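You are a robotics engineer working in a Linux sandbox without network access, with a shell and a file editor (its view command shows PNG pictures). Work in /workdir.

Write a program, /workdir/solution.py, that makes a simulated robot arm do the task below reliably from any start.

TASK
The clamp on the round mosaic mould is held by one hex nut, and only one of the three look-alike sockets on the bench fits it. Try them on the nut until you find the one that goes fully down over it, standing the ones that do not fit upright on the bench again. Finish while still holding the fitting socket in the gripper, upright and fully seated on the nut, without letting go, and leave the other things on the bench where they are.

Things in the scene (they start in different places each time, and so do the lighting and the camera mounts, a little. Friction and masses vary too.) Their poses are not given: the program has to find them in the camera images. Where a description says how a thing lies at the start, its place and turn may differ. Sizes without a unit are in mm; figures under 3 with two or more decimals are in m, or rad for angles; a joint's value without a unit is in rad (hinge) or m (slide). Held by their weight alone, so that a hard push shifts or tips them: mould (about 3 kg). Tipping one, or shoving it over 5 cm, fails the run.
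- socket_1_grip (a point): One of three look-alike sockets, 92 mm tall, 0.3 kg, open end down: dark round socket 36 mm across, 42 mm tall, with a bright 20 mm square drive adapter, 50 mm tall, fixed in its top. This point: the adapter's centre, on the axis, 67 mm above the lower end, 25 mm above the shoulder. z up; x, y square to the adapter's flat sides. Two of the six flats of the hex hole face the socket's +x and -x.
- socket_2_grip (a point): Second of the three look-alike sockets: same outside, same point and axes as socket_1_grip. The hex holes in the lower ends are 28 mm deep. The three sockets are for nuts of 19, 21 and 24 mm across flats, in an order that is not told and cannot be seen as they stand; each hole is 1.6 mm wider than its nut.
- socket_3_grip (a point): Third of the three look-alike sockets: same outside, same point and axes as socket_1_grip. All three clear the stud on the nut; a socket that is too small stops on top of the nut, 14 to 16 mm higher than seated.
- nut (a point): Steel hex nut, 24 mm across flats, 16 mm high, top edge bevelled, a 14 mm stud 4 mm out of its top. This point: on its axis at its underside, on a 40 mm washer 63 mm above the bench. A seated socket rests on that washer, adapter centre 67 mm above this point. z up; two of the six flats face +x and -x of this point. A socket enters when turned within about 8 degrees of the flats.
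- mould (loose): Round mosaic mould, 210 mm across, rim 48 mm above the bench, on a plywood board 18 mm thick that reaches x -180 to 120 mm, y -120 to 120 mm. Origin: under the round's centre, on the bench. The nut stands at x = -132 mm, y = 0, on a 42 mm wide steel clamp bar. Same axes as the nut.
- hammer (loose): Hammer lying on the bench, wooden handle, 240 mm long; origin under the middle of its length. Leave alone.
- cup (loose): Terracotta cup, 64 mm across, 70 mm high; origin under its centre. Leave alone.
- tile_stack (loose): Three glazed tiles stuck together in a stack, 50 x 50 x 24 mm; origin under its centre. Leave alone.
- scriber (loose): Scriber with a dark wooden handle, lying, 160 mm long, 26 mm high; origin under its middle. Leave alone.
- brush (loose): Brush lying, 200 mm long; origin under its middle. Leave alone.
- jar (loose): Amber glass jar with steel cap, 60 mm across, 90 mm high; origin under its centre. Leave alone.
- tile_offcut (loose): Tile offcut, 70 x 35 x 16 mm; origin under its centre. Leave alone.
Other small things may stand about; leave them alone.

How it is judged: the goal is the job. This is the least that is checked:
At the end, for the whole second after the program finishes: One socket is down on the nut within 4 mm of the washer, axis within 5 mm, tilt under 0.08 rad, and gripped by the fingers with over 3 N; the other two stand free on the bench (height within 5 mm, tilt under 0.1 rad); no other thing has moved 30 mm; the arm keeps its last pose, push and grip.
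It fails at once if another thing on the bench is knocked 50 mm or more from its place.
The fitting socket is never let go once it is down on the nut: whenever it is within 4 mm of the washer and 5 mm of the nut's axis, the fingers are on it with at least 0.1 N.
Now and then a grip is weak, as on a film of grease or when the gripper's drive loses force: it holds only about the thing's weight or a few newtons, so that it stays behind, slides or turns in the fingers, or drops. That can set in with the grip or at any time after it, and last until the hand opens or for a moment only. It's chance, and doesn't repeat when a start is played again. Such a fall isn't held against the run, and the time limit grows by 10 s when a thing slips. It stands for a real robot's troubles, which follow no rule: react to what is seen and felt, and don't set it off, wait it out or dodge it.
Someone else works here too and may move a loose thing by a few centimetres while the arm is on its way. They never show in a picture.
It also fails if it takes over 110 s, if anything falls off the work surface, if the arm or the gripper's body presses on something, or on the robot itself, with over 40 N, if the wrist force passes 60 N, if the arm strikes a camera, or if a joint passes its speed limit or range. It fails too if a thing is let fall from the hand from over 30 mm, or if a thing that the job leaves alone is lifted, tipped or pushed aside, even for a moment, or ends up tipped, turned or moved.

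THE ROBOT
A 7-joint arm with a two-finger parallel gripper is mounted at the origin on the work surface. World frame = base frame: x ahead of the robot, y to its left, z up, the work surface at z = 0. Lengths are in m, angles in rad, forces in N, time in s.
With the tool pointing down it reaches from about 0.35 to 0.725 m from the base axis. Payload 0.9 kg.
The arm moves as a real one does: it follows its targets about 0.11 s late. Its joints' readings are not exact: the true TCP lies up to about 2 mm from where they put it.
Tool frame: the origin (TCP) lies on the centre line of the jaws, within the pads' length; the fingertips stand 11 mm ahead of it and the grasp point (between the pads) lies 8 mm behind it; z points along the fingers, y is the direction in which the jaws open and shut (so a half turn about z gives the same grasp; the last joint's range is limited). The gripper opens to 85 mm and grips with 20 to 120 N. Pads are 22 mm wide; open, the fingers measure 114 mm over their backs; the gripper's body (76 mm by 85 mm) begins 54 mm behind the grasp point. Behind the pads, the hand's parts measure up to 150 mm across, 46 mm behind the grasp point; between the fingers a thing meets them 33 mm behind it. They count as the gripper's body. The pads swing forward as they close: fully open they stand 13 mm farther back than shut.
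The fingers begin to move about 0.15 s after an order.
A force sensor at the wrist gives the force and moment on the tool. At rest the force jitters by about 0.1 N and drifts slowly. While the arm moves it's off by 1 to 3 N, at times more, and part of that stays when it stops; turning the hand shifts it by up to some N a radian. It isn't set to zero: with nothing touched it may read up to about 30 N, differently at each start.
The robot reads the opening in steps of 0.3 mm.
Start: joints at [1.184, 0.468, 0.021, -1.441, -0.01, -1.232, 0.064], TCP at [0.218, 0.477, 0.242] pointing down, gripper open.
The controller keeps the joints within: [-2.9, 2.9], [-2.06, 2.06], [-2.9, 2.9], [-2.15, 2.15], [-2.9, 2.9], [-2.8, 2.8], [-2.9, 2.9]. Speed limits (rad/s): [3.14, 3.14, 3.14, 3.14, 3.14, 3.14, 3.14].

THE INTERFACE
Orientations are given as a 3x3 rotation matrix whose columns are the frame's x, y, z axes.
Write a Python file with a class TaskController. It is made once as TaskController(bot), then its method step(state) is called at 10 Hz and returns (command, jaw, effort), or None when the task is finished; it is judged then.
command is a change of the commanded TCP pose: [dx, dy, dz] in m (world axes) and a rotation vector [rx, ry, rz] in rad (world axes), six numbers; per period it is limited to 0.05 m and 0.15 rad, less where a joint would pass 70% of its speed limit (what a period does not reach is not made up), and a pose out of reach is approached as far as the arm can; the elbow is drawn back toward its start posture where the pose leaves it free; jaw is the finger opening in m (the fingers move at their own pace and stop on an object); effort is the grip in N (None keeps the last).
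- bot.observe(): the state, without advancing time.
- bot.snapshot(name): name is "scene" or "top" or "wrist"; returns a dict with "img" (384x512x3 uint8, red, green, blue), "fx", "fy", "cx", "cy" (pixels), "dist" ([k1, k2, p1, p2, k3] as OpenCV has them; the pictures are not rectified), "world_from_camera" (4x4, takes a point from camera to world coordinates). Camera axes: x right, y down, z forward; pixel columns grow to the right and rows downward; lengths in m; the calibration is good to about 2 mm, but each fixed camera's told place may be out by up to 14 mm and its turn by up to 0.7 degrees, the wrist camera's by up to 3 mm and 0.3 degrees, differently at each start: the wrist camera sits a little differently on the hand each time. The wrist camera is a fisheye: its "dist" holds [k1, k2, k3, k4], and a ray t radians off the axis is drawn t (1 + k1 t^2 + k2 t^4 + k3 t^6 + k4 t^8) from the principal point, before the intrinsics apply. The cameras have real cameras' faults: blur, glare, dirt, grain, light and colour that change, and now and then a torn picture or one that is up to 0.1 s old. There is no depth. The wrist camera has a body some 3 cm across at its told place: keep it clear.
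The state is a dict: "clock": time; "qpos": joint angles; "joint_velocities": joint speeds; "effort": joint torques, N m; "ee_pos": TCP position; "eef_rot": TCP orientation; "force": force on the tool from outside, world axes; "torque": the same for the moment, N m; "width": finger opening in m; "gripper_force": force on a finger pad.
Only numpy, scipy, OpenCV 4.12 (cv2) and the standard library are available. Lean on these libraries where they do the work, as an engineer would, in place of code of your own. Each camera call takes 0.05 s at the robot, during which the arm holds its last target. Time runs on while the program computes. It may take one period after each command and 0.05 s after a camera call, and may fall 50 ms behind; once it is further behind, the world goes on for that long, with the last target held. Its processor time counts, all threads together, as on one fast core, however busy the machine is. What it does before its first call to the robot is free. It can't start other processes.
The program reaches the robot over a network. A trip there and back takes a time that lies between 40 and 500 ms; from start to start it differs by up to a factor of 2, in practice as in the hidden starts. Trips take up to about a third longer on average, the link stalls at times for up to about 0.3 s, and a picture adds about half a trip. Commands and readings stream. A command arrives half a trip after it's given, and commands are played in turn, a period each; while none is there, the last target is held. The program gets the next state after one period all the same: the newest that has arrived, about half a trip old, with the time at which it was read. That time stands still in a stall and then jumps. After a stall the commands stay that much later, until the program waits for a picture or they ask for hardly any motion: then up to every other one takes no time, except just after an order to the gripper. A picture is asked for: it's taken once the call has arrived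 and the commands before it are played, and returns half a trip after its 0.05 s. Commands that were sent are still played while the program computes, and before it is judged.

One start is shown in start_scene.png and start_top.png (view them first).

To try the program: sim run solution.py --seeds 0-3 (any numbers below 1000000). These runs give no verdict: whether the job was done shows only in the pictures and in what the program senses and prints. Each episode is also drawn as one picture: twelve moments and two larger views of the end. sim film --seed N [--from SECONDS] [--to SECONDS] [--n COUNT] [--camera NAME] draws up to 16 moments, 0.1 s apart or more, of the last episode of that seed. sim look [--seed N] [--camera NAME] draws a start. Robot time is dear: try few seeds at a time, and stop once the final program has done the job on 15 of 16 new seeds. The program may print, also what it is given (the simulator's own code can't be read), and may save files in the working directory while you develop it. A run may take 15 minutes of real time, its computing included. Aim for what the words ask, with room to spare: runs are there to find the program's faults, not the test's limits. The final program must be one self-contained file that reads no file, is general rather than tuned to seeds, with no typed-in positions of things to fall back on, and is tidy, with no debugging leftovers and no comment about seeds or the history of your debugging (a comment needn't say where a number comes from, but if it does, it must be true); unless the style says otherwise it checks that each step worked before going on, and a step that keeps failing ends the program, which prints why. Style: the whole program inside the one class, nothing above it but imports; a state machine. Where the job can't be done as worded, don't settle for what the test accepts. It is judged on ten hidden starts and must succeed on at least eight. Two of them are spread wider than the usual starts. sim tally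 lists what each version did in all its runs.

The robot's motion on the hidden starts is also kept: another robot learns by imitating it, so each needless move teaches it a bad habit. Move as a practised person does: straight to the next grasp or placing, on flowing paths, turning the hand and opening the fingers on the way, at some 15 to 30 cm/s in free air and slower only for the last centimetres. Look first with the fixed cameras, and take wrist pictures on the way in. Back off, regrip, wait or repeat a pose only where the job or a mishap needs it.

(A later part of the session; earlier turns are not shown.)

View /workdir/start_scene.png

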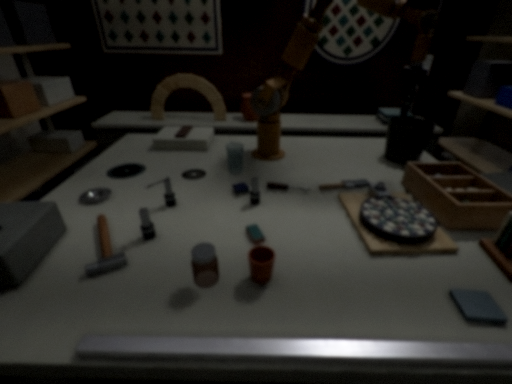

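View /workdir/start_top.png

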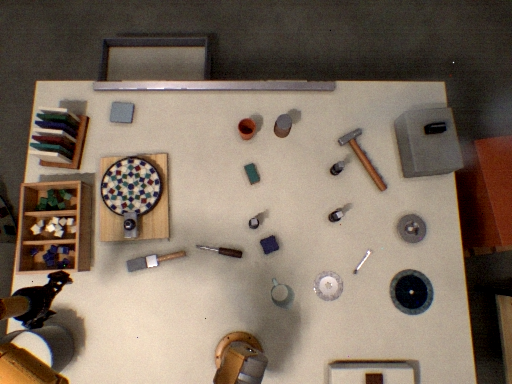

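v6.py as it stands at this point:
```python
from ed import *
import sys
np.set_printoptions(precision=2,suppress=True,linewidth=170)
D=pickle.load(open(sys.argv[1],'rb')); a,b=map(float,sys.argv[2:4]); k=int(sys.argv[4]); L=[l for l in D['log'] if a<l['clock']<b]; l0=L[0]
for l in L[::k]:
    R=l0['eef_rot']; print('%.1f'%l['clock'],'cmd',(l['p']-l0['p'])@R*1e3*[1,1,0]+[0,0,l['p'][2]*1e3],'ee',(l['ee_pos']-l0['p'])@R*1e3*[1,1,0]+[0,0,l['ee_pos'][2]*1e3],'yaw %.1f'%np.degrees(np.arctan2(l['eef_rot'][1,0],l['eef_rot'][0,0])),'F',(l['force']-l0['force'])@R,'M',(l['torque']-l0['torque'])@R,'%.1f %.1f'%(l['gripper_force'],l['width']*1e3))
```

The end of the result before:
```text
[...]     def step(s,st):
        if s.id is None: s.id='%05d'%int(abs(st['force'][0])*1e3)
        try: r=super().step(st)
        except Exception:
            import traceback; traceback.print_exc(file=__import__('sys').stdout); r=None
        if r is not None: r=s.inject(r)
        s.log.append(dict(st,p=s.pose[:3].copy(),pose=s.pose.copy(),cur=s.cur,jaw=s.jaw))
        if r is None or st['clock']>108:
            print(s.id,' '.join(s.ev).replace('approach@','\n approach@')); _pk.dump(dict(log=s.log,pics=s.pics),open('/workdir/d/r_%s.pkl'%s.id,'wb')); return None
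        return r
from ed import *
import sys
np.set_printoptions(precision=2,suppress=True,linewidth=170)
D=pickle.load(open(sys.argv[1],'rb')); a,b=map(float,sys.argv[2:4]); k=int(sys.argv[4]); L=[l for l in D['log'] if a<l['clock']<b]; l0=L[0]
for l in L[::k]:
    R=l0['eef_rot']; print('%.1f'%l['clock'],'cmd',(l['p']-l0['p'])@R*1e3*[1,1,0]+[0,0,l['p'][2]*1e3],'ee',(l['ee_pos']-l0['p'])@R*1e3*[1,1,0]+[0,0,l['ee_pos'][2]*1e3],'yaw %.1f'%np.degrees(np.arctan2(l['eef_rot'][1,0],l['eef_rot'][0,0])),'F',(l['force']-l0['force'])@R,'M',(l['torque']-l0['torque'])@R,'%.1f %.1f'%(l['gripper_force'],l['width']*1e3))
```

```bash
cd /workdir && ls -lt d/*.pkl | head; cat > v7.py <<'E'
import pickle,sys,numpy as np
for f in sys.argv[1:]:
    L=pickle.load(open(f,'rb'))['log']; c=None; o=[]
    for l in L:
        if l['cur']!=c: c=l['cur']; o.append('%s@%.1f'%(c,l['clock']))
    print(f,' '.join(o))
E
python3 v7.py $(ls -t d/*.pkl | head -5); sim tally | tail -30
```

```text
-rw-r--r-- 1 agent agent  6749923 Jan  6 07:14 d/r_10913.pkl
-rw-r--r-- 1 agent agent 11852010 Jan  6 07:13 d/r_06210.pkl
-rw-r--r-- 1 agent agent  9957266 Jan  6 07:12 d/r_07739.pkl
-rw-r--r-- 1 agent agent  7457040 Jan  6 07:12 d/r_05621.pkl
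-rw-r--r-- 1 agent agent  3605376 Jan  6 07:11 d/r_31162.pkl
-rw-r--r-- 1 agent agent  1771342 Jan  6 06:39 d/q102812.pkl
-rw-r--r-- 1 agent agent  1771342 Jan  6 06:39 d/q145113.pkl
-rw-r--r-- 1 agent agent  1771342 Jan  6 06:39 d/q079893.pkl
-rw-r--r-- 1 agent agent  1771342 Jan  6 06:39 d/q134092.pkl
-rw-r--r-- 1 agent agent  1771342 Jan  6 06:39 d/q086244.pkl
d/r_10913.pkl approach@0.0 grasp@3.5 carry@5.6 try_on@7.0 put_down@11.1 approach@15.2 grasp@16.4 carry@18.3 try_on@20.1 put_down@23.9 approach@28.1 grasp@29.8 carry@31.8 try_on@34.4 finish@39.0
d/r_06210.pkl approach@0.0 grasp@3.9 carry@6.2 put_down@6.5 approach@10.1 grasp@10.8 carry@12.7 put_down@15.0 search@15.6 stand_up@20.0 approach@38.4 grasp@41.4 carry@43.8 try_on@46.0 put_down@50.7 approach@55.9 grasp@57.4 carry@59.5 put_down@59.9 approach@67.9 grasp@68.8 carry@70.8 try_on@73.2 put_down@77.7 approach@83.2 grasp@85.2 carry@87.4 try_on@90.3 finish@96.9
d/r_07739.pkl approach@0.0 grasp@3.5 carry@5.7 put_down@7.7 search@8.3 stand_up@11.7 approach@30.4 grasp@31.6 carry@33.5 try_on@35.5 put_down@40.2 approach@44.5 grasp@45.9 carry@47.8 try_on@49.8 put_down@53.9 approach@58.4 grasp@60.3 carry@62.7 try_on@65.9 carry@70.0 try_on@71.1 finish@77.6
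d/r_05621.pkl approach@0.0 grasp@3.4 carry@5.4 put_down@7.2 search@7.7 stand_up@11.9 approach@29.2 grasp@30.3 carry@32.6 try_on@34.5 put_down@38.8 approach@43.6 grasp@45.4 carry@47.7 try_on@50.8 finish@57.6
d/r_31162.pkl approach@0.0 grasp@3.6 carry@5.9 put_down@7.7 search@8.2 turn_fallen@11.6
versions 1-2: 16 runs
version 3, e2.py: 4 runs, on seeds 0-3; peak wrist force 34 N, highest fall 0 mm, largest shift of a thing to be left alone 0 mm
version 4, e3.py: 6 runs, on seeds 4-9; peak wrist force 21 N, highest fall 0 mm, largest shift of a thing to be left alone 0 mm
version 5, probe.py: 29 runs, on seeds 20-48; peak wrist force 0 N, highest fall 0 mm, largest shift of a thing to be left alone 0 mm
version 6, dev.py: 6 runs, on seeds 4-9; peak wrist force 32 N, highest fall 0 mm, largest shift of a thing to be left alone 0 mm
version 7, dev.py: 6 runs, on seeds 10-15; peak wrist force 13 N, highest fall 94 mm, largest shift of a thing to be left alone 50 mm
version 8, dev.py: 6 runs, on seeds 10-15; peak wrist force 37 N, highest fall 96 mm, largest shift of a thing to be left alone 51 mm
version 9, dev.py: 6 runs, on seeds 11-12,14,16-18; peak wrist force 66 N, highest fall 88 mm, largest shift of a thing to be left alone 153 mm
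version 10, dev.py: 1 runs, on seeds 1; peak wrist force 2 N, highest fall 0 mm, largest shift of a thing to be left alone 0 mm
version 11, dev.py: 3 runs, on seeds 12,16-17; peak wrist force 28 N, highest fall 91 mm, largest shift of a thing to be left alone 259 mm
version 12, dev.py: 12 runs, on seeds 100-111; peak wrist force 50 N, highest fall 0 mm, largest shift of a thing to be left alone 0 mm
version 13, dev.py: 4 runs, on seeds 50-53; peak wrist force 23 N, highest fall 95 mm, largest shift of a thing to be left alone 26 mm
version 14, dev.py: 1 runs, on seeds 111; peak wrist force 24 N, highest fall 0 mm, largest shift of a thing to be left alone 0 mm
The program as it stands hasn't run.
```

```bash
cd /workdir && python3 v6.py d/r_07739.pkl 65.8 78 1; echo; python3 v6.py d/r_10913.pkl 7 15.5 1
```

```text
65.9 cmd [  0.     0.   173.88] ee [-12.54   2.94 176.69] yaw 49.7 F [0. 0. 0.] M [0. 0. 0.] 58.8 19.4
66.3 cmd [  9.24  -0.51 170.56] ee [ -3.1    0.33 175.79] yaw 51.1 F [-1.89  1.27 -0.01] M [-0.04 -0.05  0.04] 58.8 19.4
66.4 cmd [ 24.68  -1.35 165.03] ee [ -2.87   0.29 175.67] yaw 51.1 F [-2.35  1.7  -0.27] M [-0.04 -0.08  0.04] 58.8 19.4
66.5 cmd [ 40.16  -2.2  158.53] ee [ -0.7    0.28 175.01] yaw 51.1 F [-2.82  0.96 -0.57] M [-0.04 -0.12  0.03] 58.8 19.4
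66.6 cmd [ 47.47  -2.6  151.6 ] ee [  4.58   0.11 173.32] yaw 51.2 F [-3.1   0.77 -1.56] M [-0.07 -0.15  0.02] 58.8 19.4
66.7 cmd [ 47.97  -2.63 147.12] ee [ 18.2   -1.54 168.55] yaw 51.2 F [-3.57  2.1   0.45] M [-0.   -0.08  0.02] 58.8 19.4
66.8 cmd [ 47.96  -2.63 143.49] ee [ 34.54  -2.49 161.66] yaw 51.5 F [-2.33  1.16 -0.42] M [-0.05 -0.    0.03] 58.8 19.4
66.9 cmd [ 47.95  -2.64 141.67] ee [ 44.11  -3.66 155.55] yaw 51.6 F [ 0.24  2.1  -0.54] M [-0.03  0.08  0.03] 58.8 19.4
67.0 cmd [ 47.95  -2.64 141.67] ee [ 47.16  -4.26 148.91] yaw 51.7 F [-1.8   1.04  1.04] M [-0.   -0.04  0.04] 58.8 19.4
67.1 cmd [ 47.95  -2.64 141.67] ee [ 48.15  -2.18 145.96] yaw 51.6 F [-1.79  1.44  0.35] M [-0.04 -0.05  0.04] 58.8 19.4
67.2 cmd [ 47.95  -2.64 141.67] ee [ 48.68  -1.22 144.4 ] yaw 51.6 F [-2.23  2.45 -0.09] M [-0.07 -0.06  0.01] 58.8 19.4
67.3 cmd [ 47.95  -2.64 140.76] ee [ 48.75  -1.65 143.46] yaw 51.6 F [-2.05  1.88 -0.1 ] M [-0.04 -0.06  0.03] 58.8 19.4
67.4 cmd [ 47.95  -2.64 140.28] ee [ 48.51  -2.08 142.98] yaw 51.6 F [-2.31  1.6  -0.34] M [-0.03 -0.06  0.02] 58.8 19.4
67.5 cmd [ 47.95  -2.64 139.81] ee [ 48.15  -2.47 142.51] yaw 51.6 F [-2.47  1.32 -0.07] M [-0.03 -0.07  0.02] 58.8 19.4
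67.6 cmd [ 47.95  -2.64 138.93] ee [ 47.94  -2.68 141.63] yaw 51.6 F [-2.06  1.6  -0.36] M [-0.06 -0.07  0.04] 58.8 19.4
67.7 cmd [ 47.94  -2.64 138.11] ee [ 47.75  -2.81 140.81] yaw 51.6 F [-1.76  2.05  0.04] M [-0.05 -0.06  0.04] 58.8 19.4
67.8 cmd [ 47.94  -2.64 137.39] ee [ 47.54  -2.95 140.09] yaw 51.7 F [-2.31  1.51  0.02] M [-0.05 -0.06  0.04] 58.8 19.4
67.9 cmd [ 47.94  -2.64 136.9 ] ee [ 47.5   -3.03 139.6 ] yaw 51.7 F [-2.3   1.1  -0.24] M [-0.04 -0.05  0.03] 58.8 19.4
68.0 cmd [ 47.94  -2.64 135.73] ee [ 47.35  -2.94 138.43] yaw 51.7 F [-2.51  1.85 -0.76] M [-0.1  -0.15  0.04] 58.8 19.4
68.1 cmd [ 47.94  -2.64 135.31] ee [ 47.39  -2.74 138.01] yaw 51.6 F [-2.82  1.5  -1.83] M [-0.06 -0.3   0.04] 58.8 19.4
68.2 cmd [ 47.89  -2.65 135.01] ee [ 47.47  -2.54 137.71] yaw 51.6 F [-3.88  1.44 -3.96] M [ 0.03 -0.57  0.04] 59.1 19.4
68.3 cmd [ 47.75  -2.68 134.9 ] ee [ 47.52  -2.49 137.32] yaw 51.6 F [-5.63  0.78 -7.87] M [ 0.2  -0.91  0.03] 59.8 19.4
68.4 cmd [ 47.59  -2.74 134.95] ee [ 47.56  -2.44 137.12] yaw 51.6 F [ -6.24   0.19 -10.99] M [ 0.36 -1.16  0.03] 60.1 19.4
68.5 cmd [ 47.41  -2.81 135.03] ee [ 47.56  -2.43 137.01] yaw 51.6 F [ -6.46   0.14 -11.67] M [ 0.42 -1.23  0.04] 60.2 19.4
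68.6 cmd [ 47.23  -2.88 135.13] ee [ 47.56  -2.44 136.99] yaw 51.6 F [ -6.56  -0.13 -11.97] M [ 0.42 -1.22  0.03] 60.3 19.4
68.7 cmd [ 47.48  -2.51 138.33] ee [ 47.53  -2.44 137.  ] yaw 51.6 F [ -6.4    0.02 -11.74] M [ 0.39 -1.16  0.03] 60.3 19.4
68.8 cmd [ 47.53  -2.44 139.  ] ee [ 47.45  -2.44 137.01] yaw 51.6 F [ -5.95   0.25 -11.02] M [ 0.34 -1.08  0.04] 60.3 19.4
68.9 cmd [ 47.53  -2.44 139.  ] ee [ 47.42  -2.47 137.07] yaw 51.6 F [-5.4   0.55 -9.33] M [ 0.25 -0.97  0.03] 60.3 19.4
69.0 cmd [ 47.53  -2.44 139.  ] ee [ 47.44  -2.44 137.53] yaw 51.5 F [-5.93  1.45 -3.2 ] M [ 0.1  -0.94  0.02] 59.2 19.4
69.1 cmd [ 47.53  -2.44 139.  ] ee [ 48.11  -2.37 138.7 ] yaw 49.8 F [-5.25  0.95 -1.74] M [ 0.02 -0.59  0.  ] 59.0 19.4
69.2 cmd [ 47.53  -2.44 139.  ] ee [ 49.    -2.25 139.42] yaw 46.5 F [-2.57  2.74 -2.23] M [-0.1  -0.15 -0.03] 59.1 19.4
69.3 cmd [ 47.53  -2.44 139.  ] ee [ 49.59  -2.01 139.79] yaw 40.6 F [-0.87  1.51 -2.39] M [-0.13 -0.1  -0.06] 59.1 19.4
69.4 cmd [ 47.53  -2.44 139.  ] ee [ 49.6   -1.93 139.79] yaw 35.1 F [-2.22  1.71 -2.72] M [-0.11 -0.09 -0.14] 59.1 19.4
69.5 cmd [ 47.53  -2.44 137.5 ] ee [ 49.54  -1.88 139.75] yaw 28.3 F [-2.55  2.36 -2.96] M [-0.11 -0.1  -0.21] 59.1 19.4
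69.6 cmd [ 47.53  -2.44 137.07] ee [ 49.55  -1.89 139.77] yaw 24.7 F [-1.72  2.63 -2.89] M [-0.12 -0.11 -0.24] 59.1 19.4
69.7 cmd [ 47.53  -2.44 137.04] ee [ 49.53  -1.96 139.74] yaw 22.6 F [-1.9   2.38 -2.98] M [-0.15 -0.06 -0.26] 59.1 19.4
69.8 cmd [ 47.53  -2.44 136.8 ] ee [ 49.47  -1.91 139.54] yaw 21.9 F [-1.29  2.53 -5.28] M [-0.22 -0.04 -0.28] 59.5 19.4
69.9 cmd [ 47.53  -2.44 136.61] ee [ 49.45  -1.91 139.46] yaw 21.7 F [-1.48  2.5  -6.26] M [-0.23 -0.05 -0.28] 59.6 19.4
70.0 cmd [ 47.54  -2.44 140.26] ee [ 49.49  -1.98 139.45] yaw 21.6 F [-1.85  2.78 -6.23] M [-0.26 -0.14 -0.28] 59.6 19.4
70.1 cmd [ 47.56  -2.43 151.07] ee [ 49.51  -2.08 139.19] yaw 21.6 F [ -1.3    2.9  -10.15] M [-0.32 -0.07 -0.26] 60.1 19.4
70.2 cmd [ 46.73  -2.37 162.33] ee [ 49.56  -2.09 139.18] yaw 21.7 F [ -1.46   2.75 -10.76] M [-0.3  -0.1  -0.28] 60.2 19.4
70.3 cmd [ 42.    -2.05 169.84] ee [ 49.49  -2.02 139.05] yaw 21.6 F [ -0.78   3.14 -12.37] M [-0.32  0.09 -0.28] 60.3 19.4
70.4 cmd [ 33.22  -1.47 174.  ] ee [ 48.12  -3.49 138.4 ] yaw 21.7 F [-1.33  1.69 -0.59] M [-0.1   0.   -0.26] 58.8 19.4
70.5 cmd [ 21.76  -0.72 175.  ] ee [ 45.63  -5.1  142.39] yaw 21.7 F [-2.67  1.64  2.24] M [-0.01 -0.08 -0.26] 58.7 19.4
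70.6 cmd [ 10.84  -0.01 175.  ] ee [ 46.01  -3.92 154.84] yaw 22.1 F [-1.55  1.01 -1.46] M [-0.03  0.01 -0.25] 58.8 19.4
70.7 cmd [  2.92   0.51 175.  ] ee [ 44.77  -2.66 165.6 ] yaw 23.9 F [-0.78  1.35  0.01] M [-0.01  0.01 -0.24] 58.8 19.4
70.8 cmd [ -1.82   0.82 175.  ] ee [ 39.77  -1.27 173.28] yaw 28.0 F [ 1.24  3.07 -1.17] M [-0.06  0.09 -0.16] 58.8 19.4
70.9 cmd [ -3.42   0.93 175.  ] ee [ 27.67  -0.97 175.9 ] yaw 34.3 F [-2.13  1.69  0.2 ] M [-0.02 -0.02 -0.12] 58.8 19.4
71.0 cmd [ -3.42   0.93 175.  ] ee [ 17.41  -0.23 176.45] yaw 40.0 F [0.22 0.83 0.51] M [-0.02 -0.07 -0.06] 58.8 19.4
71.1 cmd [ -0.27   0.71 173.88] ee [  7.88   0.46 176.65] yaw 45.3 F [-3.18  2.19  1.21] M [-0.05 -0.1  -0.04] 58.8 19.4
71.7 cmd [  9.04   0.07 170.56] ee [ -2.69   0.9  175.77] yaw 51.7 F [-2.22  1.6  -0.25] M [-0.03 -0.06  0.04] 58.8 19.4
71.8 cmd [ 24.6   -1.   165.02] ee [ -2.75   0.84 175.65] yaw 51.7 F [-1.84  1.26 -0.32] M [-0.01 -0.04  0.04] 58.8 19.4
71.9 cmd [ 40.16  -2.08 158.54] ee [ -2.6    0.99 175.71] yaw 51.6 F [-2.82  1.47 -0.56] M [-0.03 -0.17  0.04] 58.8 19.4
72.0 cmd [ 47.51  -2.59 151.63] ee [  5.34   0.88 174.04] yaw 51.3 F [-3.91  1.28 -1.28] M [-0.02 -0.14  0.02] 58.8 19.4
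72.1 cmd [ 48.02  -2.62 147.14] ee [ 16.87   0.68 169.7 ] yaw 51.0 F [-2.14  2.42 -1.53] M [-0.02 -0.09  0.01] 58.8 19.4
72.2 cmd [ 48.01  -2.63 143.5 ] ee [ 32.71   0.42 162.78] yaw 50.6 F [-0.98  1.17 -1.96] M [-0.04 -0.01  0.03] 58.8 19.4
72.3 cmd [ 48.    -2.63 141.67] ee [ 43.09  -1.   156.05] yaw 50.5 F [-1.66  1.35  0.4 ] M [-0.05  0.08  0.01] 58.8 19.4
72.4 cmd [ 48.    -2.63 141.67] ee [ 46.27  -2.79 149.67] yaw 50.5 F [-2.91  0.99  1.6 ] M [-0.   -0.1   0.02] 58.8 19.4
72.5 cmd [ 48.    -2.63 141.67] ee [ 48.87  -2.93 146.34] yaw 50.6 F [-1.71  1.56 -0.53] M [-0.03 -0.04  0.04] 58.8 19.4
72.6 cmd [ 48.    -2.63 141.67] ee [ 50.05  -2.86 144.57] yaw 50.6 F [-1.39  1.36 -0.21] M [-0.02 -0.03  0.02] 58.8 19.4
72.7 cmd [ 48.    -2.63 140.76] ee [ 49.22  -2.37 143.46] yaw 50.5 F [-2.33  1.51 -1.09] M [-0.03 -0.08  0.01] 58.8 19.4
72.8 cmd [ 48.    -2.63 140.34] ee [ 48.67  -2.   143.04] yaw 50.5 F [-2.17  1.2  -0.28] M [-0.03 -0.07  0.02] 58.8 19.4
72.9 cmd [ 48.    -2.63 140.05] ee [ 48.57  -2.28 142.75] yaw 50.5 F [-1.51  1.2  -0.42] M [-0.03 -0.05  0.04] 58.8 19.4
73.0 cmd [ 48.    -2.63 139.36] ee [ 48.51  -2.42 142.06] yaw 50.5 F [-2.68  1.59 -0.36] M [-0.04 -0.06  0.02] 58.8 19.4
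73.1 cmd [ 47.99  -2.63 138.53] ee [ 48.36  -2.55 141.23] yaw 50.5 F [-2.39  1.88 -0.34] M [-0.02 -0.08  0.01] 58.8 19.4
73.2 cmd [ 47.99  -2.63 138.08] ee [ 48.31  -2.59 140.78] yaw 50.5 F [-2.57  1.59 -0.41] M [-0.02 -0.08  0.01] 58.8 19.4
73.3 cmd [ 47.99  -2.63 137.6 ] ee [ 48.35  -2.6  140.3 ] yaw 50.5 F [-1.97  1.46 -0.65] M [-0.02 -0.06  0.01] 58.8 19.4
73.4 cmd [ 47.99  -2.63 136.84] ee [ 48.35  -2.62 139.54] yaw 50.5 F [-2.47  1.15 -1.05] M [-0.01 -0.07  0.03] 58.8 19.4
73.5 cmd [ 47.99  -2.63 136.4 ] ee [ 48.37  -2.55 139.1 ] yaw 50.5 F [-2.42  1.38 -2.31] M [ 0.03 -0.14  0.02] 58.9 19.4
73.6 cmd [ 47.99  -2.63 136.1 ] ee [ 48.44  -2.51 138.89] yaw 50.5 F [-2.62  1.03 -4.11] M [ 0.09 -0.23  0.03] 59.2 19.4
73.7 cmd [ 47.99  -2.63 135.97] ee [ 48.52  -2.46 138.56] yaw 50.5 F [-2.84  0.35 -7.59] M [ 0.25 -0.38  0.04] 59.7 19.4
73.8 cmd [ 47.9   -2.64 135.75] ee [ 48.36  -2.46 138.2 ] yaw 50.5 F [-4.97  1.3  -5.76] M [ 0.11 -0.9   0.02] 59.6 19.4
73.9 cmd [ 47.8   -2.68 135.73] ee [ 47.38  -2.41 137.14] yaw 50.5 F [-5.07  0.17 -9.64] M [ 0.34 -0.86  0.03] 60.0 19.4
74.0 cmd [ 47.69  -2.72 135.73] ee [ 47.37  -2.41 137.07] yaw 50.5 F [ -5.38   0.29 -10.11] M [ 0.31 -0.9   0.02] 60.0 19.4
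74.1 cmd [ 47.58  -2.78 135.75] ee [ 47.4   -2.42 137.08] yaw 50.5 F [ -5.4    0.07 -10.38] M [ 0.35 -0.93  0.03] 60.1 19.4
74.2 cmd [ 47.4   -2.44 138.71] ee [ 47.38  -2.4  137.06] yaw 50.5 F [ -5.42   0.11 -10.55] M [ 0.35 -0.93  0.03] 60.1 19.4
74.3 cmd [ 47.38  -2.4  139.06] ee [ 47.38  -2.41 137.05] yaw 50.5 F [ -5.27   0.09 -10.1 ] M [ 0.34 -0.92  0.02] 60.1 19.4
74.4 cmd [ 47.38  -2.4  139.06] ee [ 47.33  -2.43 137.08] yaw 50.5 F [-4.76  0.37 -9.85] M [ 0.29 -0.86  0.02] 60.1 19.4
74.5 cmd [ 47.38  -2.4  139.06] ee [ 47.22  -2.43 137.06] yaw 50.3 F [-3.74  0.49 -8.96] M [ 0.14 -0.63  0.01] 60.0 19.4
74.6 cmd [ 47.38  -2.4  139.06] ee [ 46.82  -2.58 137.36] yaw 48.5 F [-2.9   2.29 -1.95] M [-0.15 -0.19 -0.02] 59.2 19.4
74.7 cmd [ 47.38  -2.4  139.06] ee [ 46.73  -2.72 137.69] yaw 44.8 F [-3.32  1.8  -0.28] M [-0.15 -0.08 -0.03] 59.0 19.4
74.8 cmd [ 47.38  -2.4  139.06] ee [ 46.69  -2.72 137.59] yaw 39.7 F [-1.17  2.49 -0.4 ] M [-0.16 -0.04 -0.08] 59.0 19.4
74.9 cmd [ 47.38  -2.4  139.06] ee [ 46.62  -2.84 137.39] yaw 33.2 F [-1.99  1.32 -0.95] M [-0.11  0.   -0.13] 59.0 19.4
75.0 cmd [ 47.38  -2.4  137.56] ee [ 46.54  -3.04 137.16] yaw 27.0 F [-2.47  2.09 -0.35] M [-0.07 -0.02 -0.22] 59.0 19.4
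75.1 cmd [ 47.37  -2.4  136.06] ee [ 46.51  -3.22 137.03] yaw 23.5 F [-1.94  0.21 -0.32] M [-0.04 -0.03 -0.23] 59.0 19.4
75.2 cmd [ 47.37  -2.4  134.56] ee [ 46.51  -3.26 137.03] yaw 21.4 F [-2.18  1.19 -0.55] M [-0.01 -0.03 -0.26] 59.0 19.4
75.3 cmd [ 47.37  -2.4  134.16] ee [ 46.61  -3.16 137.06] yaw 20.7 F [-2.03  1.31 -0.55] M [-0.02 -0.01 -0.28] 59.0 19.4
75.4 cmd [ 47.37  -2.4  134.01] ee [ 46.7   -3.35 136.71] yaw 20.5 F [-1.86  1.57 -0.59] M [-0.1  -0.08 -0.3 ] 58.9 19.4
75.5 cmd [ 47.34  -2.39 133.39] ee [ 47.6   -3.   136.09] yaw 20.5 F [-3.69  2.05 -0.46] M [-0.2  -0.47 -0.28] 58.8 19.4
75.6 cmd [ 47.26  -2.39 132.85] ee [ 47.77  -2.66 135.55] yaw 20.5 F [-4.75  1.41 -0.67] M [-0.05 -0.67 -0.29] 58.8 19.4
75.7 cmd [ 47.2   -2.4  132.08] ee [ 47.74  -2.63 134.78] yaw 20.5 F [-4.47  1.32 -0.79] M [-0.01 -0.64 -0.29] 58.8 19.4
75.8 cmd [ 47.15  -2.4  131.33] ee [ 47.7   -2.6  134.03] yaw 20.5 F [-4.32  1.33 -0.63] M [ 0.02 -0.61 -0.29] 58.8 19.4
75.9 cmd [ 47.11  -2.41 130.66] ee [ 47.68  -2.59 133.36] yaw 20.5 F [-3.89  1.41 -1.03] M [ 0.04 -0.56 -0.28] 58.8 19.4
76.0 cmd [ 47.11  -2.41 130.01] ee [ 47.64  -2.59 132.71] yaw 20.5 F [-3.62  1.03 -0.64] M [ 0.07 -0.51 -0.29] 58.8 19.4
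76.1 cmd [ 47.08  -2.42 128.55] ee [ 47.63  -2.61 132.05] yaw 20.5 F [-3.74  0.95 -0.79] M [ 0.1  -0.49 -0.29] 58.8 19.4
76.2 cmd [ 47.04  -2.43 128.  ] ee [ 47.61  -2.59 131.5 ] yaw 20.5 F [-3.95  1.02 -0.8 ] M [ 0.12 -0.46 -0.28] 58.8 19.4
76.3 cmd [ 47.04  -2.43 127.42] ee [ 47.59  -2.57 130.92] yaw 20.5 F [-3.15  1.05 -0.56] M [ 0.14 -0.46 -0.28] 58.8 19.4
76.4 cmd [ 47.    -2.46 126.78] ee [ 47.56  -2.58 130.28] yaw 20.5 F [-3.6   0.07 -0.9 ] M [ 0.18 -0.48 -0.29] 58.8 19.4
76.5 cmd [ 47.    -2.46 125.7 ] ee [ 47.51  -2.59 129.2 ] yaw 20.5 F [-2.84  0.79 -0.9 ] M [ 0.18 -0.41 -0.28] 58.8 19.4
76.6 cmd [ 47.    -2.46 124.99] ee [ 47.54  -2.58 128.49] yaw 20.5 F [-3.11  0.78 -0.72] M [ 0.17 -0.4  -0.29] 58.8 19.4
76.7 cmd [ 46.98  -2.48 124.23] ee [ 47.5   -2.51 127.73] yaw 20.5 F [-3.4   0.51 -1.24] M [ 0.17 -0.38 -0.29] 58.8 19.4
76.8 cmd [ 46.98  -2.48 123.4 ] ee [ 47.46  -2.49 126.9 ] yaw 20.5 F [-3.16  0.74 -0.77] M [ 0.14 -0.36 -0.29] 58.8 19.4
76.9 cmd [ 46.97  -2.48 122.45] ee [ 47.44  -2.45 125.95] yaw 20.5 F [-3.03  0.99 -0.4 ] M [ 0.12 -0.32 -0.27] 58.8 19.4
77.0 cmd [ 46.97  -2.48 122.45] ee [ 47.42  -2.45 125.16] yaw 20.5 F [-3.02  0.98 -0.48] M [ 0.1  -0.31 -0.29] 58.8 19.4
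77.1 cmd [ 46.97  -2.48 121.85] ee [ 47.42  -2.44 124.55] yaw 20.5 F [-2.81  1.1  -0.72] M [ 0.1  -0.29 -0.27] 58.8 19.4
77.1 cmd [ 46.97  -2.48 121.85] ee [ 47.42  -2.44 124.55] yaw 20.5 F [-2.81  1.1  -0.72] M [ 0.1  -0.29 -0.27] 58.8 19.4
77.3 cmd [ 46.92  -2.56 121.79] ee [ 47.54  -2.36 123.8 ] yaw 20.5 F [-3.86 -0.86 -9.03] M [ 0.46 -0.69 -0.26] 59.8 19.4
77.4 cmd [ 46.85  -2.66 121.86] ee [ 47.59  -2.37 123.78] yaw 20.5 F [ -4.23  -1.28 -11.36] M [ 0.56 -0.79 -0.27] 60.1 19.4
77.5 cmd [ 46.72  -2.81 122.1 ] ee [ 47.62  -2.34 123.75] yaw 20.5 F [ -5.44  -2.27 -15.01] M [ 0.74 -1.02 -0.26] 60.6 19.4
77.6 cmd [ 46.72  -2.81 123.1 ] ee [ 47.67  -2.33 123.71] yaw 20.5 F [ -6.47  -3.24 -18.58] M [ 0.93 -1.26 -0.26] 61.0 19.4
78.0 cmd [ 46.72  -2.81 123.1 ] ee [ 47.69  -2.35 123.68] yaw 20.5 F [ -6.88  -3.24 -22.75] M [ 1.01 -1.38 -0.28] 61.9 19.4

7.0 cmd [  0.     0.   173.97] ee [-12.82   6.25 175.38] yaw 35.1 F [0. 0. 0.] M [0. 0. 0.] 58.5 19.4
7.5 cmd [ 11.18  -2.56 170.91] ee [ -3.74   0.63 175.46] yaw 36.5 F [-1.57  0.77 -0.19] M [-0.04 -0.07  0.01] 58.6 19.4
7.6 cmd [ 29.84  -6.84 165.8 ] ee [ -3.63   0.61 175.48] yaw 36.5 F [-1.91  0.5  -0.32] M [-0.04 -0.1  -0.  ] 58.6 19.4
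7.7 cmd [ 49.8 -11.4 160.1] ee [ -1.26   0.77 175.33] yaw 36.5 F [-2.3   1.22 -1.32] M [-0.05 -0.16 -0.  ] 58.6 19.4
7.8 cmd [ 61.   -13.97 153.51] ee [  8.1   -0.98 172.99] yaw 36.7 F [-3.1   0.31 -1.24] M [-0.06 -0.18  0.  ] 58.6 19.4
7.9 cmd [ 62.6  -14.33 147.97] ee [ 24.45  -4.82 168.54] yaw 37.1 F [-1.    2.06  0.03] M [-0.05 -0.11  0.01] 58.6 19.4
8.0 cmd [ 62.59 -14.33 143.98] ee [ 43.7   -9.55 162.73] yaw 37.7 F [-1.29  1.4  -0.55] M [-0.02  0.    0.01] 58.6 19.4
8.1 cmd [ 62.59 -14.33 141.82] ee [ 57.06 -13.14 156.44] yaw 38.1 F [-0.76  0.75  1.25] M [-0.03  0.09  0.  ] 58.6 19.4
8.2 cmd [ 62.59 -14.33 141.82] ee [ 61.35 -15.09 149.62] yaw 38.3 F [-1.57  1.31  0.03] M [ 0.02 -0.1   0.01] 58.6 19.4
8.3 cmd [ 62.59 -14.33 141.82] ee [ 63.53 -13.98 146.76] yaw 38.2 F [-0.72  1.64  0.08] M [-0.05 -0.03  0.  ] 58.6 19.4
8.4 cmd [ 62.59 -14.33 141.82] ee [ 63.81 -13.9  144.75] yaw 38.2 F [-0.96  0.41 -0.24] M [-0.04 -0.05 -0.  ] 58.6 19.4
8.5 cmd [ 62.58 -14.33 140.65] ee [ 63.41 -14.57 143.35] yaw 38.2 F [-1.33  0.78  0.02] M [-0.03 -0.07 -0.01] 58.6 19.4
8.6 cmd [ 62.58 -14.33 140.34] ee [ 63.45 -14.91 143.04] yaw 38.3 F [-1.81  0.73  0.08] M [-0.03 -0.07 -0.  ] 58.6 19.4
8.7 cmd [ 62.58 -14.33 140.1 ] ee [ 63.46 -15.2  142.8 ] yaw 38.3 F [-1.88  0.67 -0.5 ] M [-0.03 -0.07 -0.01] 58.6 19.4
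8.8 cmd [ 62.58 -14.33 139.4 ] ee [ 63.54 -15.41 142.1 ] yaw 38.3 F [-1.48  1.07 -0.23] M [-0.04 -0.06  0.  ] 58.6 19.4
8.9 cmd [ 62.58 -14.33 138.53] ee [ 63.36 -15.53 141.23] yaw 38.3 F [-1.71  0.53 -0.38] M [-0.03 -0.07 -0.  ] 58.6 19.4
9.0 cmd [ 62.58 -14.33 138.08] ee [ 63.13 -15.08 140.78] yaw 38.3 F [-1.76  0.63 -0.59] M [-0.05 -0.07  0.  ] 58.6 19.4
9.1 cmd [ 62.58 -14.33 137.58] ee [ 63.06 -14.78 140.28] yaw 38.3 F [-1.7   0.81 -1.11] M [-0.04 -0.07 -0.  ] 58.6 19.4
9.2 cmd [ 62.58 -14.33 137.28] ee [ 63.03 -14.6  139.74] yaw 38.2 F [-2.09  0.25 -4.22] M [ 0.1  -0.18  0.  ] 59.0 19.4
9.3 cmd [ 62.58 -14.33 137.1 ] ee [ 63.23 -14.37 139.66] yaw 38.2 F [-2.28 -0.1  -6.42] M [ 0.16 -0.26  0.  ] 59.4 19.4
9.4 cmd [ 62.56 -14.35 137.07] ee [ 63.34 -14.26 139.56] yaw 38.2 F [-2.45 -0.24 -9.42] M [ 0.27 -0.37  0.01] 59.8 19.4
9.5 cmd [ 63.18 -14.23 140.44] ee [ 63.38 -14.19 139.54] yaw 38.2 F [ -2.6  -0.5 -10.3] M [ 0.28 -0.42  0.  ] 59.9 19.4
9.6 cmd [ 63.38 -14.19 141.54] ee [ 63.52 -14.09 139.49] yaw 38.2 F [ -2.87  -0.62 -12.14] M [ 0.34 -0.5   0.  ] 60.1 19.4
9.7 cmd [ 63.38 -14.19 141.54] ee [ 63.54 -14.04 139.48] yaw 38.2 F [ -3.17  -0.86 -12.84] M [ 0.38 -0.54  0.01] 60.2 19.4
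9.8 cmd [ 63.38 -14.19 141.54] ee [ 63.57 -14.07 139.49] yaw 38.2 F [ -3.19  -0.81 -13.23] M [ 0.38 -0.6   0.01] 60.2 19.4
9.9 cmd [ 63.38 -14.19 141.54] ee [ 63.4  -14.07 139.63] yaw 37.8 F [-1.26  0.74 -7.59] M [-0.1  -0.12 -0.02] 59.5 19.4
10.0 cmd [ 63.38 -14.19 141.54] ee [ 62.92 -14.19 139.98] yaw 36.0 F [-1.39 -0.03 -0.68] M [-0.04 -0.05 -0.  ] 58.8 19.4
10.1 cmd [ 63.38 -14.19 141.54] ee [ 62.11 -13.93 139.91] yaw 31.5 F [-1.69  0.65 -1.28] M [-0.03 -0.07 -0.  ] 58.8 19.4
10.2 cmd [ 63.38 -14.19 141.54] ee [ 61.92 -13.64 139.91] yaw 24.9 F [-0.91  1.53 -1.47] M [-0.03 -0.08 -0.01] 58.7 19.4
10.3 cmd [ 63.38 -14.19 140.04] ee [ 61.87 -13.47 139.9 ] yaw 18.8 F [-0.62 -0.34 -1.4 ] M [-0.03 -0.08 -0.03] 58.7 19.4
10.4 cmd [ 63.38 -14.19 138.54] ee [ 61.87 -13.48 139.87] yaw 13.2 F [-2.12 -0.01 -1.75] M [-0.02 -0.09 -0.03] 58.7 19.4
10.5 cmd [ 63.37 -14.19 137.2 ] ee [ 61.91 -13.5  139.9 ] yaw 10.0 F [-0.87  0.35 -1.72] M [-0.02 -0.1  -0.03] 58.7 19.4
10.6 cmd [ 63.37 -14.19 136.96] ee [ 62.03 -13.66 139.86] yaw 8.7 F [-1.33  0.38 -1.38] M [-0.03 -0.08 -0.03] 58.7 19.4
10.7 cmd [ 63.37 -14.19 136.65] ee [ 62.05 -13.66 139.75] yaw 8.3 F [-1.79  0.92 -2.57] M [-0.01 -0.13 -0.03] 58.8 19.4
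10.8 cmd [ 63.31 -14.19 136.43] ee [ 62.6  -13.74 139.58] yaw 8.1 F [-3.62  0.84 -5.68] M [-0.01 -0.53 -0.03] 59.1 19.4
10.9 cmd [ 63.22 -14.19 136.64] ee [ 64.06 -14.1  139.52] yaw 8.2 F [ -4.25   0.73 -14.32] M [-0.01 -0.81 -0.04] 60.4 19.4
11.0 cmd [ 63.06 -14.23 137.08] ee [ 64.28 -14.01 139.41] yaw 8.2 F [ -5.56  -0.15 -18.82] M [ 0.28 -1.11 -0.03] 60.9 19.4
11.1 cmd [ 63.07 -14.23 140.59] ee [ 64.52 -13.85 139.35] yaw 8.2 F [ -6.37  -0.75 -24.66] M [ 0.52 -1.39 -0.03] 61.7 19.4
11.2 cmd [ 63.08 -14.24 150.91] ee [ 64.72 -13.71 139.33] yaw 8.2 F [ -6.94  -1.3  -25.62] M [ 0.59 -1.54 -0.02] 62.1 19.4
11.3 cmd [ 61.67 -13.55 163.81] ee [ 65.35 -13.45 139.59] yaw 8.3 F [ -5.51  -0.25 -22.58] M [ 0.33 -1.11 -0.04] 61.7 19.4
11.4 cmd [ 53.97  -9.8  171.76] ee [ 65.67 -13.49 139.8 ] yaw 8.3 F [ -4.11   0.69 -13.83] M [ 0.02 -0.73 -0.04] 60.5 19.4
11.5 cmd [ 38.68  -2.36 174.97] ee [ 65.23 -14.68 140.63] yaw 8.2 F [-1.29  1.23  0.85] M [-0.06  0.03 -0.03] 58.6 19.4
11.6 cmd [ 17.17   8.11 175.  ] ee [ 61.72 -16.46 147.55] yaw 8.3 F [-2.15  1.03 -0.77] M [ 0.01 -0.11 -0.02] 58.6 19.4
11.7 cmd [ -5.86  19.31 175.  ] ee [ 60.58 -14.37 161.1 ] yaw 8.4 F [-1.92  0.75 -1.01] M [-0.01  0.03 -0.03] 58.6 19.4
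11.8 cmd [-28.89  30.52 175.  ] ee [ 55.02  -9.08 172.11] yaw 9.0 F [ 0.02  2.19 -1.87] M [-0.03  0.15 -0.03] 58.6 19.4
11.9 cmd [-51.93  41.73 175.  ] ee [ 39.05  -2.09 176.09] yaw 9.9 F [-1.05  1.04 -0.32] M [-0.   -0.03 -0.02] 58.6 19.4
12.0 cmd [-74.96  52.93 175.  ] ee [ 18.77   7.2  176.4 ] yaw 11.2 F [-1.55  2.45 -0.37] M [-0.   -0.04 -0.03] 58.6 19.4
12.1 cmd [-96.19  63.27 175.  ] ee [ -4.03  18.44 176.51] yaw 12.5 F [-1.07  0.23 -1.72] M [-0.03 -0.06 -0.03] 58.6 19.4
12.2 cmd [-111.48   70.7   175.  ] ee [-27.4   30.31 176.68] yaw 13.8 F [-0.21 -2.38 -0.93] M [-0.06 -0.09 -0.02] 58.6 19.4
12.3 cmd [-120.61   75.15  175.  ] ee [-48.49  40.67 176.73] yaw 15.0 F [-1.06  0.58 -0.21] M [-0.02 -0.07 -0.02] 58.6 19.4
12.4 cmd [-123.72   76.66  175.  ] ee [-71.31  51.86 176.77] yaw 16.3 F [-3.28  0.75 -0.69] M [-0.04 -0.09 -0.02] 58.6 19.4
12.5 cmd [-123.72   76.66  171.38] ee [-93.86  62.88 176.86] yaw 17.5 F [-0.35  0.26 -2.78] M [-0.07 -0.13 -0.02] 58.6 19.4
13.1 cmd [-123.74   76.67  160.58] ee [-122.96   76.46  175.9 ] yaw 19.0 F [-1.49  0.55 -0.45] M [-0.04 -0.08 -0.02] 58.6 19.4
13.2 cmd [-123.77   76.68  142.58] ee [-123.12   76.55  175.75] yaw 19.0 F [-1.31  0.22 -0.68] M [-0.03 -0.09 -0.02] 58.6 19.4
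13.2 cmd [-123.82   76.69  117.73] ee [-122.79   76.8   174.41] yaw 19.0 F [-0.31  0.51 -1.74] M [-0.03 -0.09 -0.03] 58.6 19.4
13.3 cmd [-123.86   76.71   94.77] ee [-122.41   77.12  166.41] yaw 19.0 F [-1.54  0.63 -1.81] M [-0.02 -0.07 -0.02] 58.6 19.4
13.4 cmd [-123.89   76.71   79.03] ee [-122.65   77.22  150.35] yaw 18.9 F [-2.14  0.46 -2.24] M [-0.02 -0.08 -0.03] 58.6 19.4
13.6 cmd [-123.9    76.72   70.48] ee [-123.     77.56  128.16] yaw 18.9 F [-0.9  -0.82 -1.21] M [-0.04 -0.06 -0.02] 58.6 19.4
13.7 cmd [-123.91   76.72   65.7 ] ee [-124.08   77.61  104.8 ] yaw 18.8 F [-1.81  1.48 -1.55] M [-0.03 -0.07 -0.03] 58.6 19.4
13.8 cmd [-123.91   76.72   62.82] ee [-125.21   77.75   86.51] yaw 18.7 F [-0.97  0.36  2.21] M [-0.05 -0.08 -0.02] 58.6 19.4
13.8 cmd [-123.91   76.72   62.82] ee [-125.31   77.62   75.21] yaw 18.7 F [-1.71  0.3   0.85] M [-0.04 -0.08 -0.01] 58.6 19.4
13.9 cmd [-123.91   76.72   62.82] ee [-124.43   77.38   69.33] yaw 18.8 F [-1.87  1.37 -1.06] M [-0.04 -0.07 -0.02] 58.6 19.4
14.1 cmd [-123.91   76.72   62.64] ee [-123.89   77.16   65.34] yaw 18.9 F [-1.79  0.94 -0.15] M [-0.03 -0.06 -0.02] 58.6 19.4
14.1 cmd [-123.92   76.72   61.45] ee [-123.82   76.96   64.15] yaw 18.9 F [-2.01  0.19 -0.3 ] M [-0.03 -0.06 -0.02] 58.6 19.4
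14.2 cmd [-123.92   76.72   61.25] ee [-123.61   76.96   63.95] yaw 18.9 F [-2.02  0.61 -0.23] M [-0.04 -0.07 -0.02] 58.6 19.4
14.3 cmd [-123.92   76.72   61.  ] ee [-123.5    76.94   63.7 ] yaw 18.9 F [-1.89  0.54 -0.57] M [-0.04 -0.07 -0.03] 58.6 19.4
14.4 cmd [-123.92   76.72   60.05] ee [-123.56   76.79   62.75] yaw 18.9 F [-1.71  0.5  -0.19] M [-0.04 -0.07 -0.02] 58.6 19.4
14.6 cmd [-123.92   76.73   59.29] ee [-123.73   76.59   61.99] yaw 18.9 F [-1.6   0.87 -0.42] M [-0.04 -0.08 -0.02] 58.6 19.4
14.7 cmd [-123.92   76.73   58.96] ee [-123.66   76.59   61.66] yaw 18.9 F [-1.5   0.72 -0.48] M [-0.03 -0.07 -0.02] 58.6 19.4
14.8 cmd [-123.92   76.73   58.29] ee [-123.62   76.67   60.99] yaw 18.9 F [-1.82  0.56 -0.36] M [-0.03 -0.07 -0.02] 58.6 19.4
14.8 cmd [-123.92   76.73   58.29] ee [-123.54   76.7    60.8 ] yaw 18.9 F [ -1.64  -1.53 -11.23] M [ 0.38 -0.2  -0.01] 60.0 19.4
14.9 cmd [-123.92   76.73   58.29] ee [-123.46   76.76   60.81] yaw 18.9 F [ -2.28  -1.8  -12.26] M [ 0.45 -0.38 -0.  ] 60.1 19.4
15.1 cmd [-123.92   76.73   58.29] ee [-123.45   76.82   60.78] yaw 18.9 F [ -3.06  -3.02 -18.78] M [ 0.72 -0.5  -0.01] 60.8 19.4
15.2 cmd [-123.92   76.73   58.29] ee [-123.35   76.89   60.59] yaw 18.9 F [-1.78  0.41 -3.01] M [-0.02 -0.09 -0.02] 0.0 20.7
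15.2 cmd [-123.92   76.72   62.24] ee [-123.16   77.05   59.42] yaw 18.9 F [-1.75  1.02 -3.28] M [-0.04 -0.07 -0.02] 0.0 35.2
15.3 cmd [-123.89   76.72   74.09] ee [-123.45   76.8    58.93] yaw 18.9 F [-1.76  0.7  -3.21] M [-0.03 -0.07 -0.03] 0.0 42.0
15.4 cmd [-123.86   76.71   93.83] ee [-123.47   76.79   58.87] yaw 18.9 F [-1.62  0.73 -3.15] M [-0.04 -0.06 -0.02] 0.0 42.0
```

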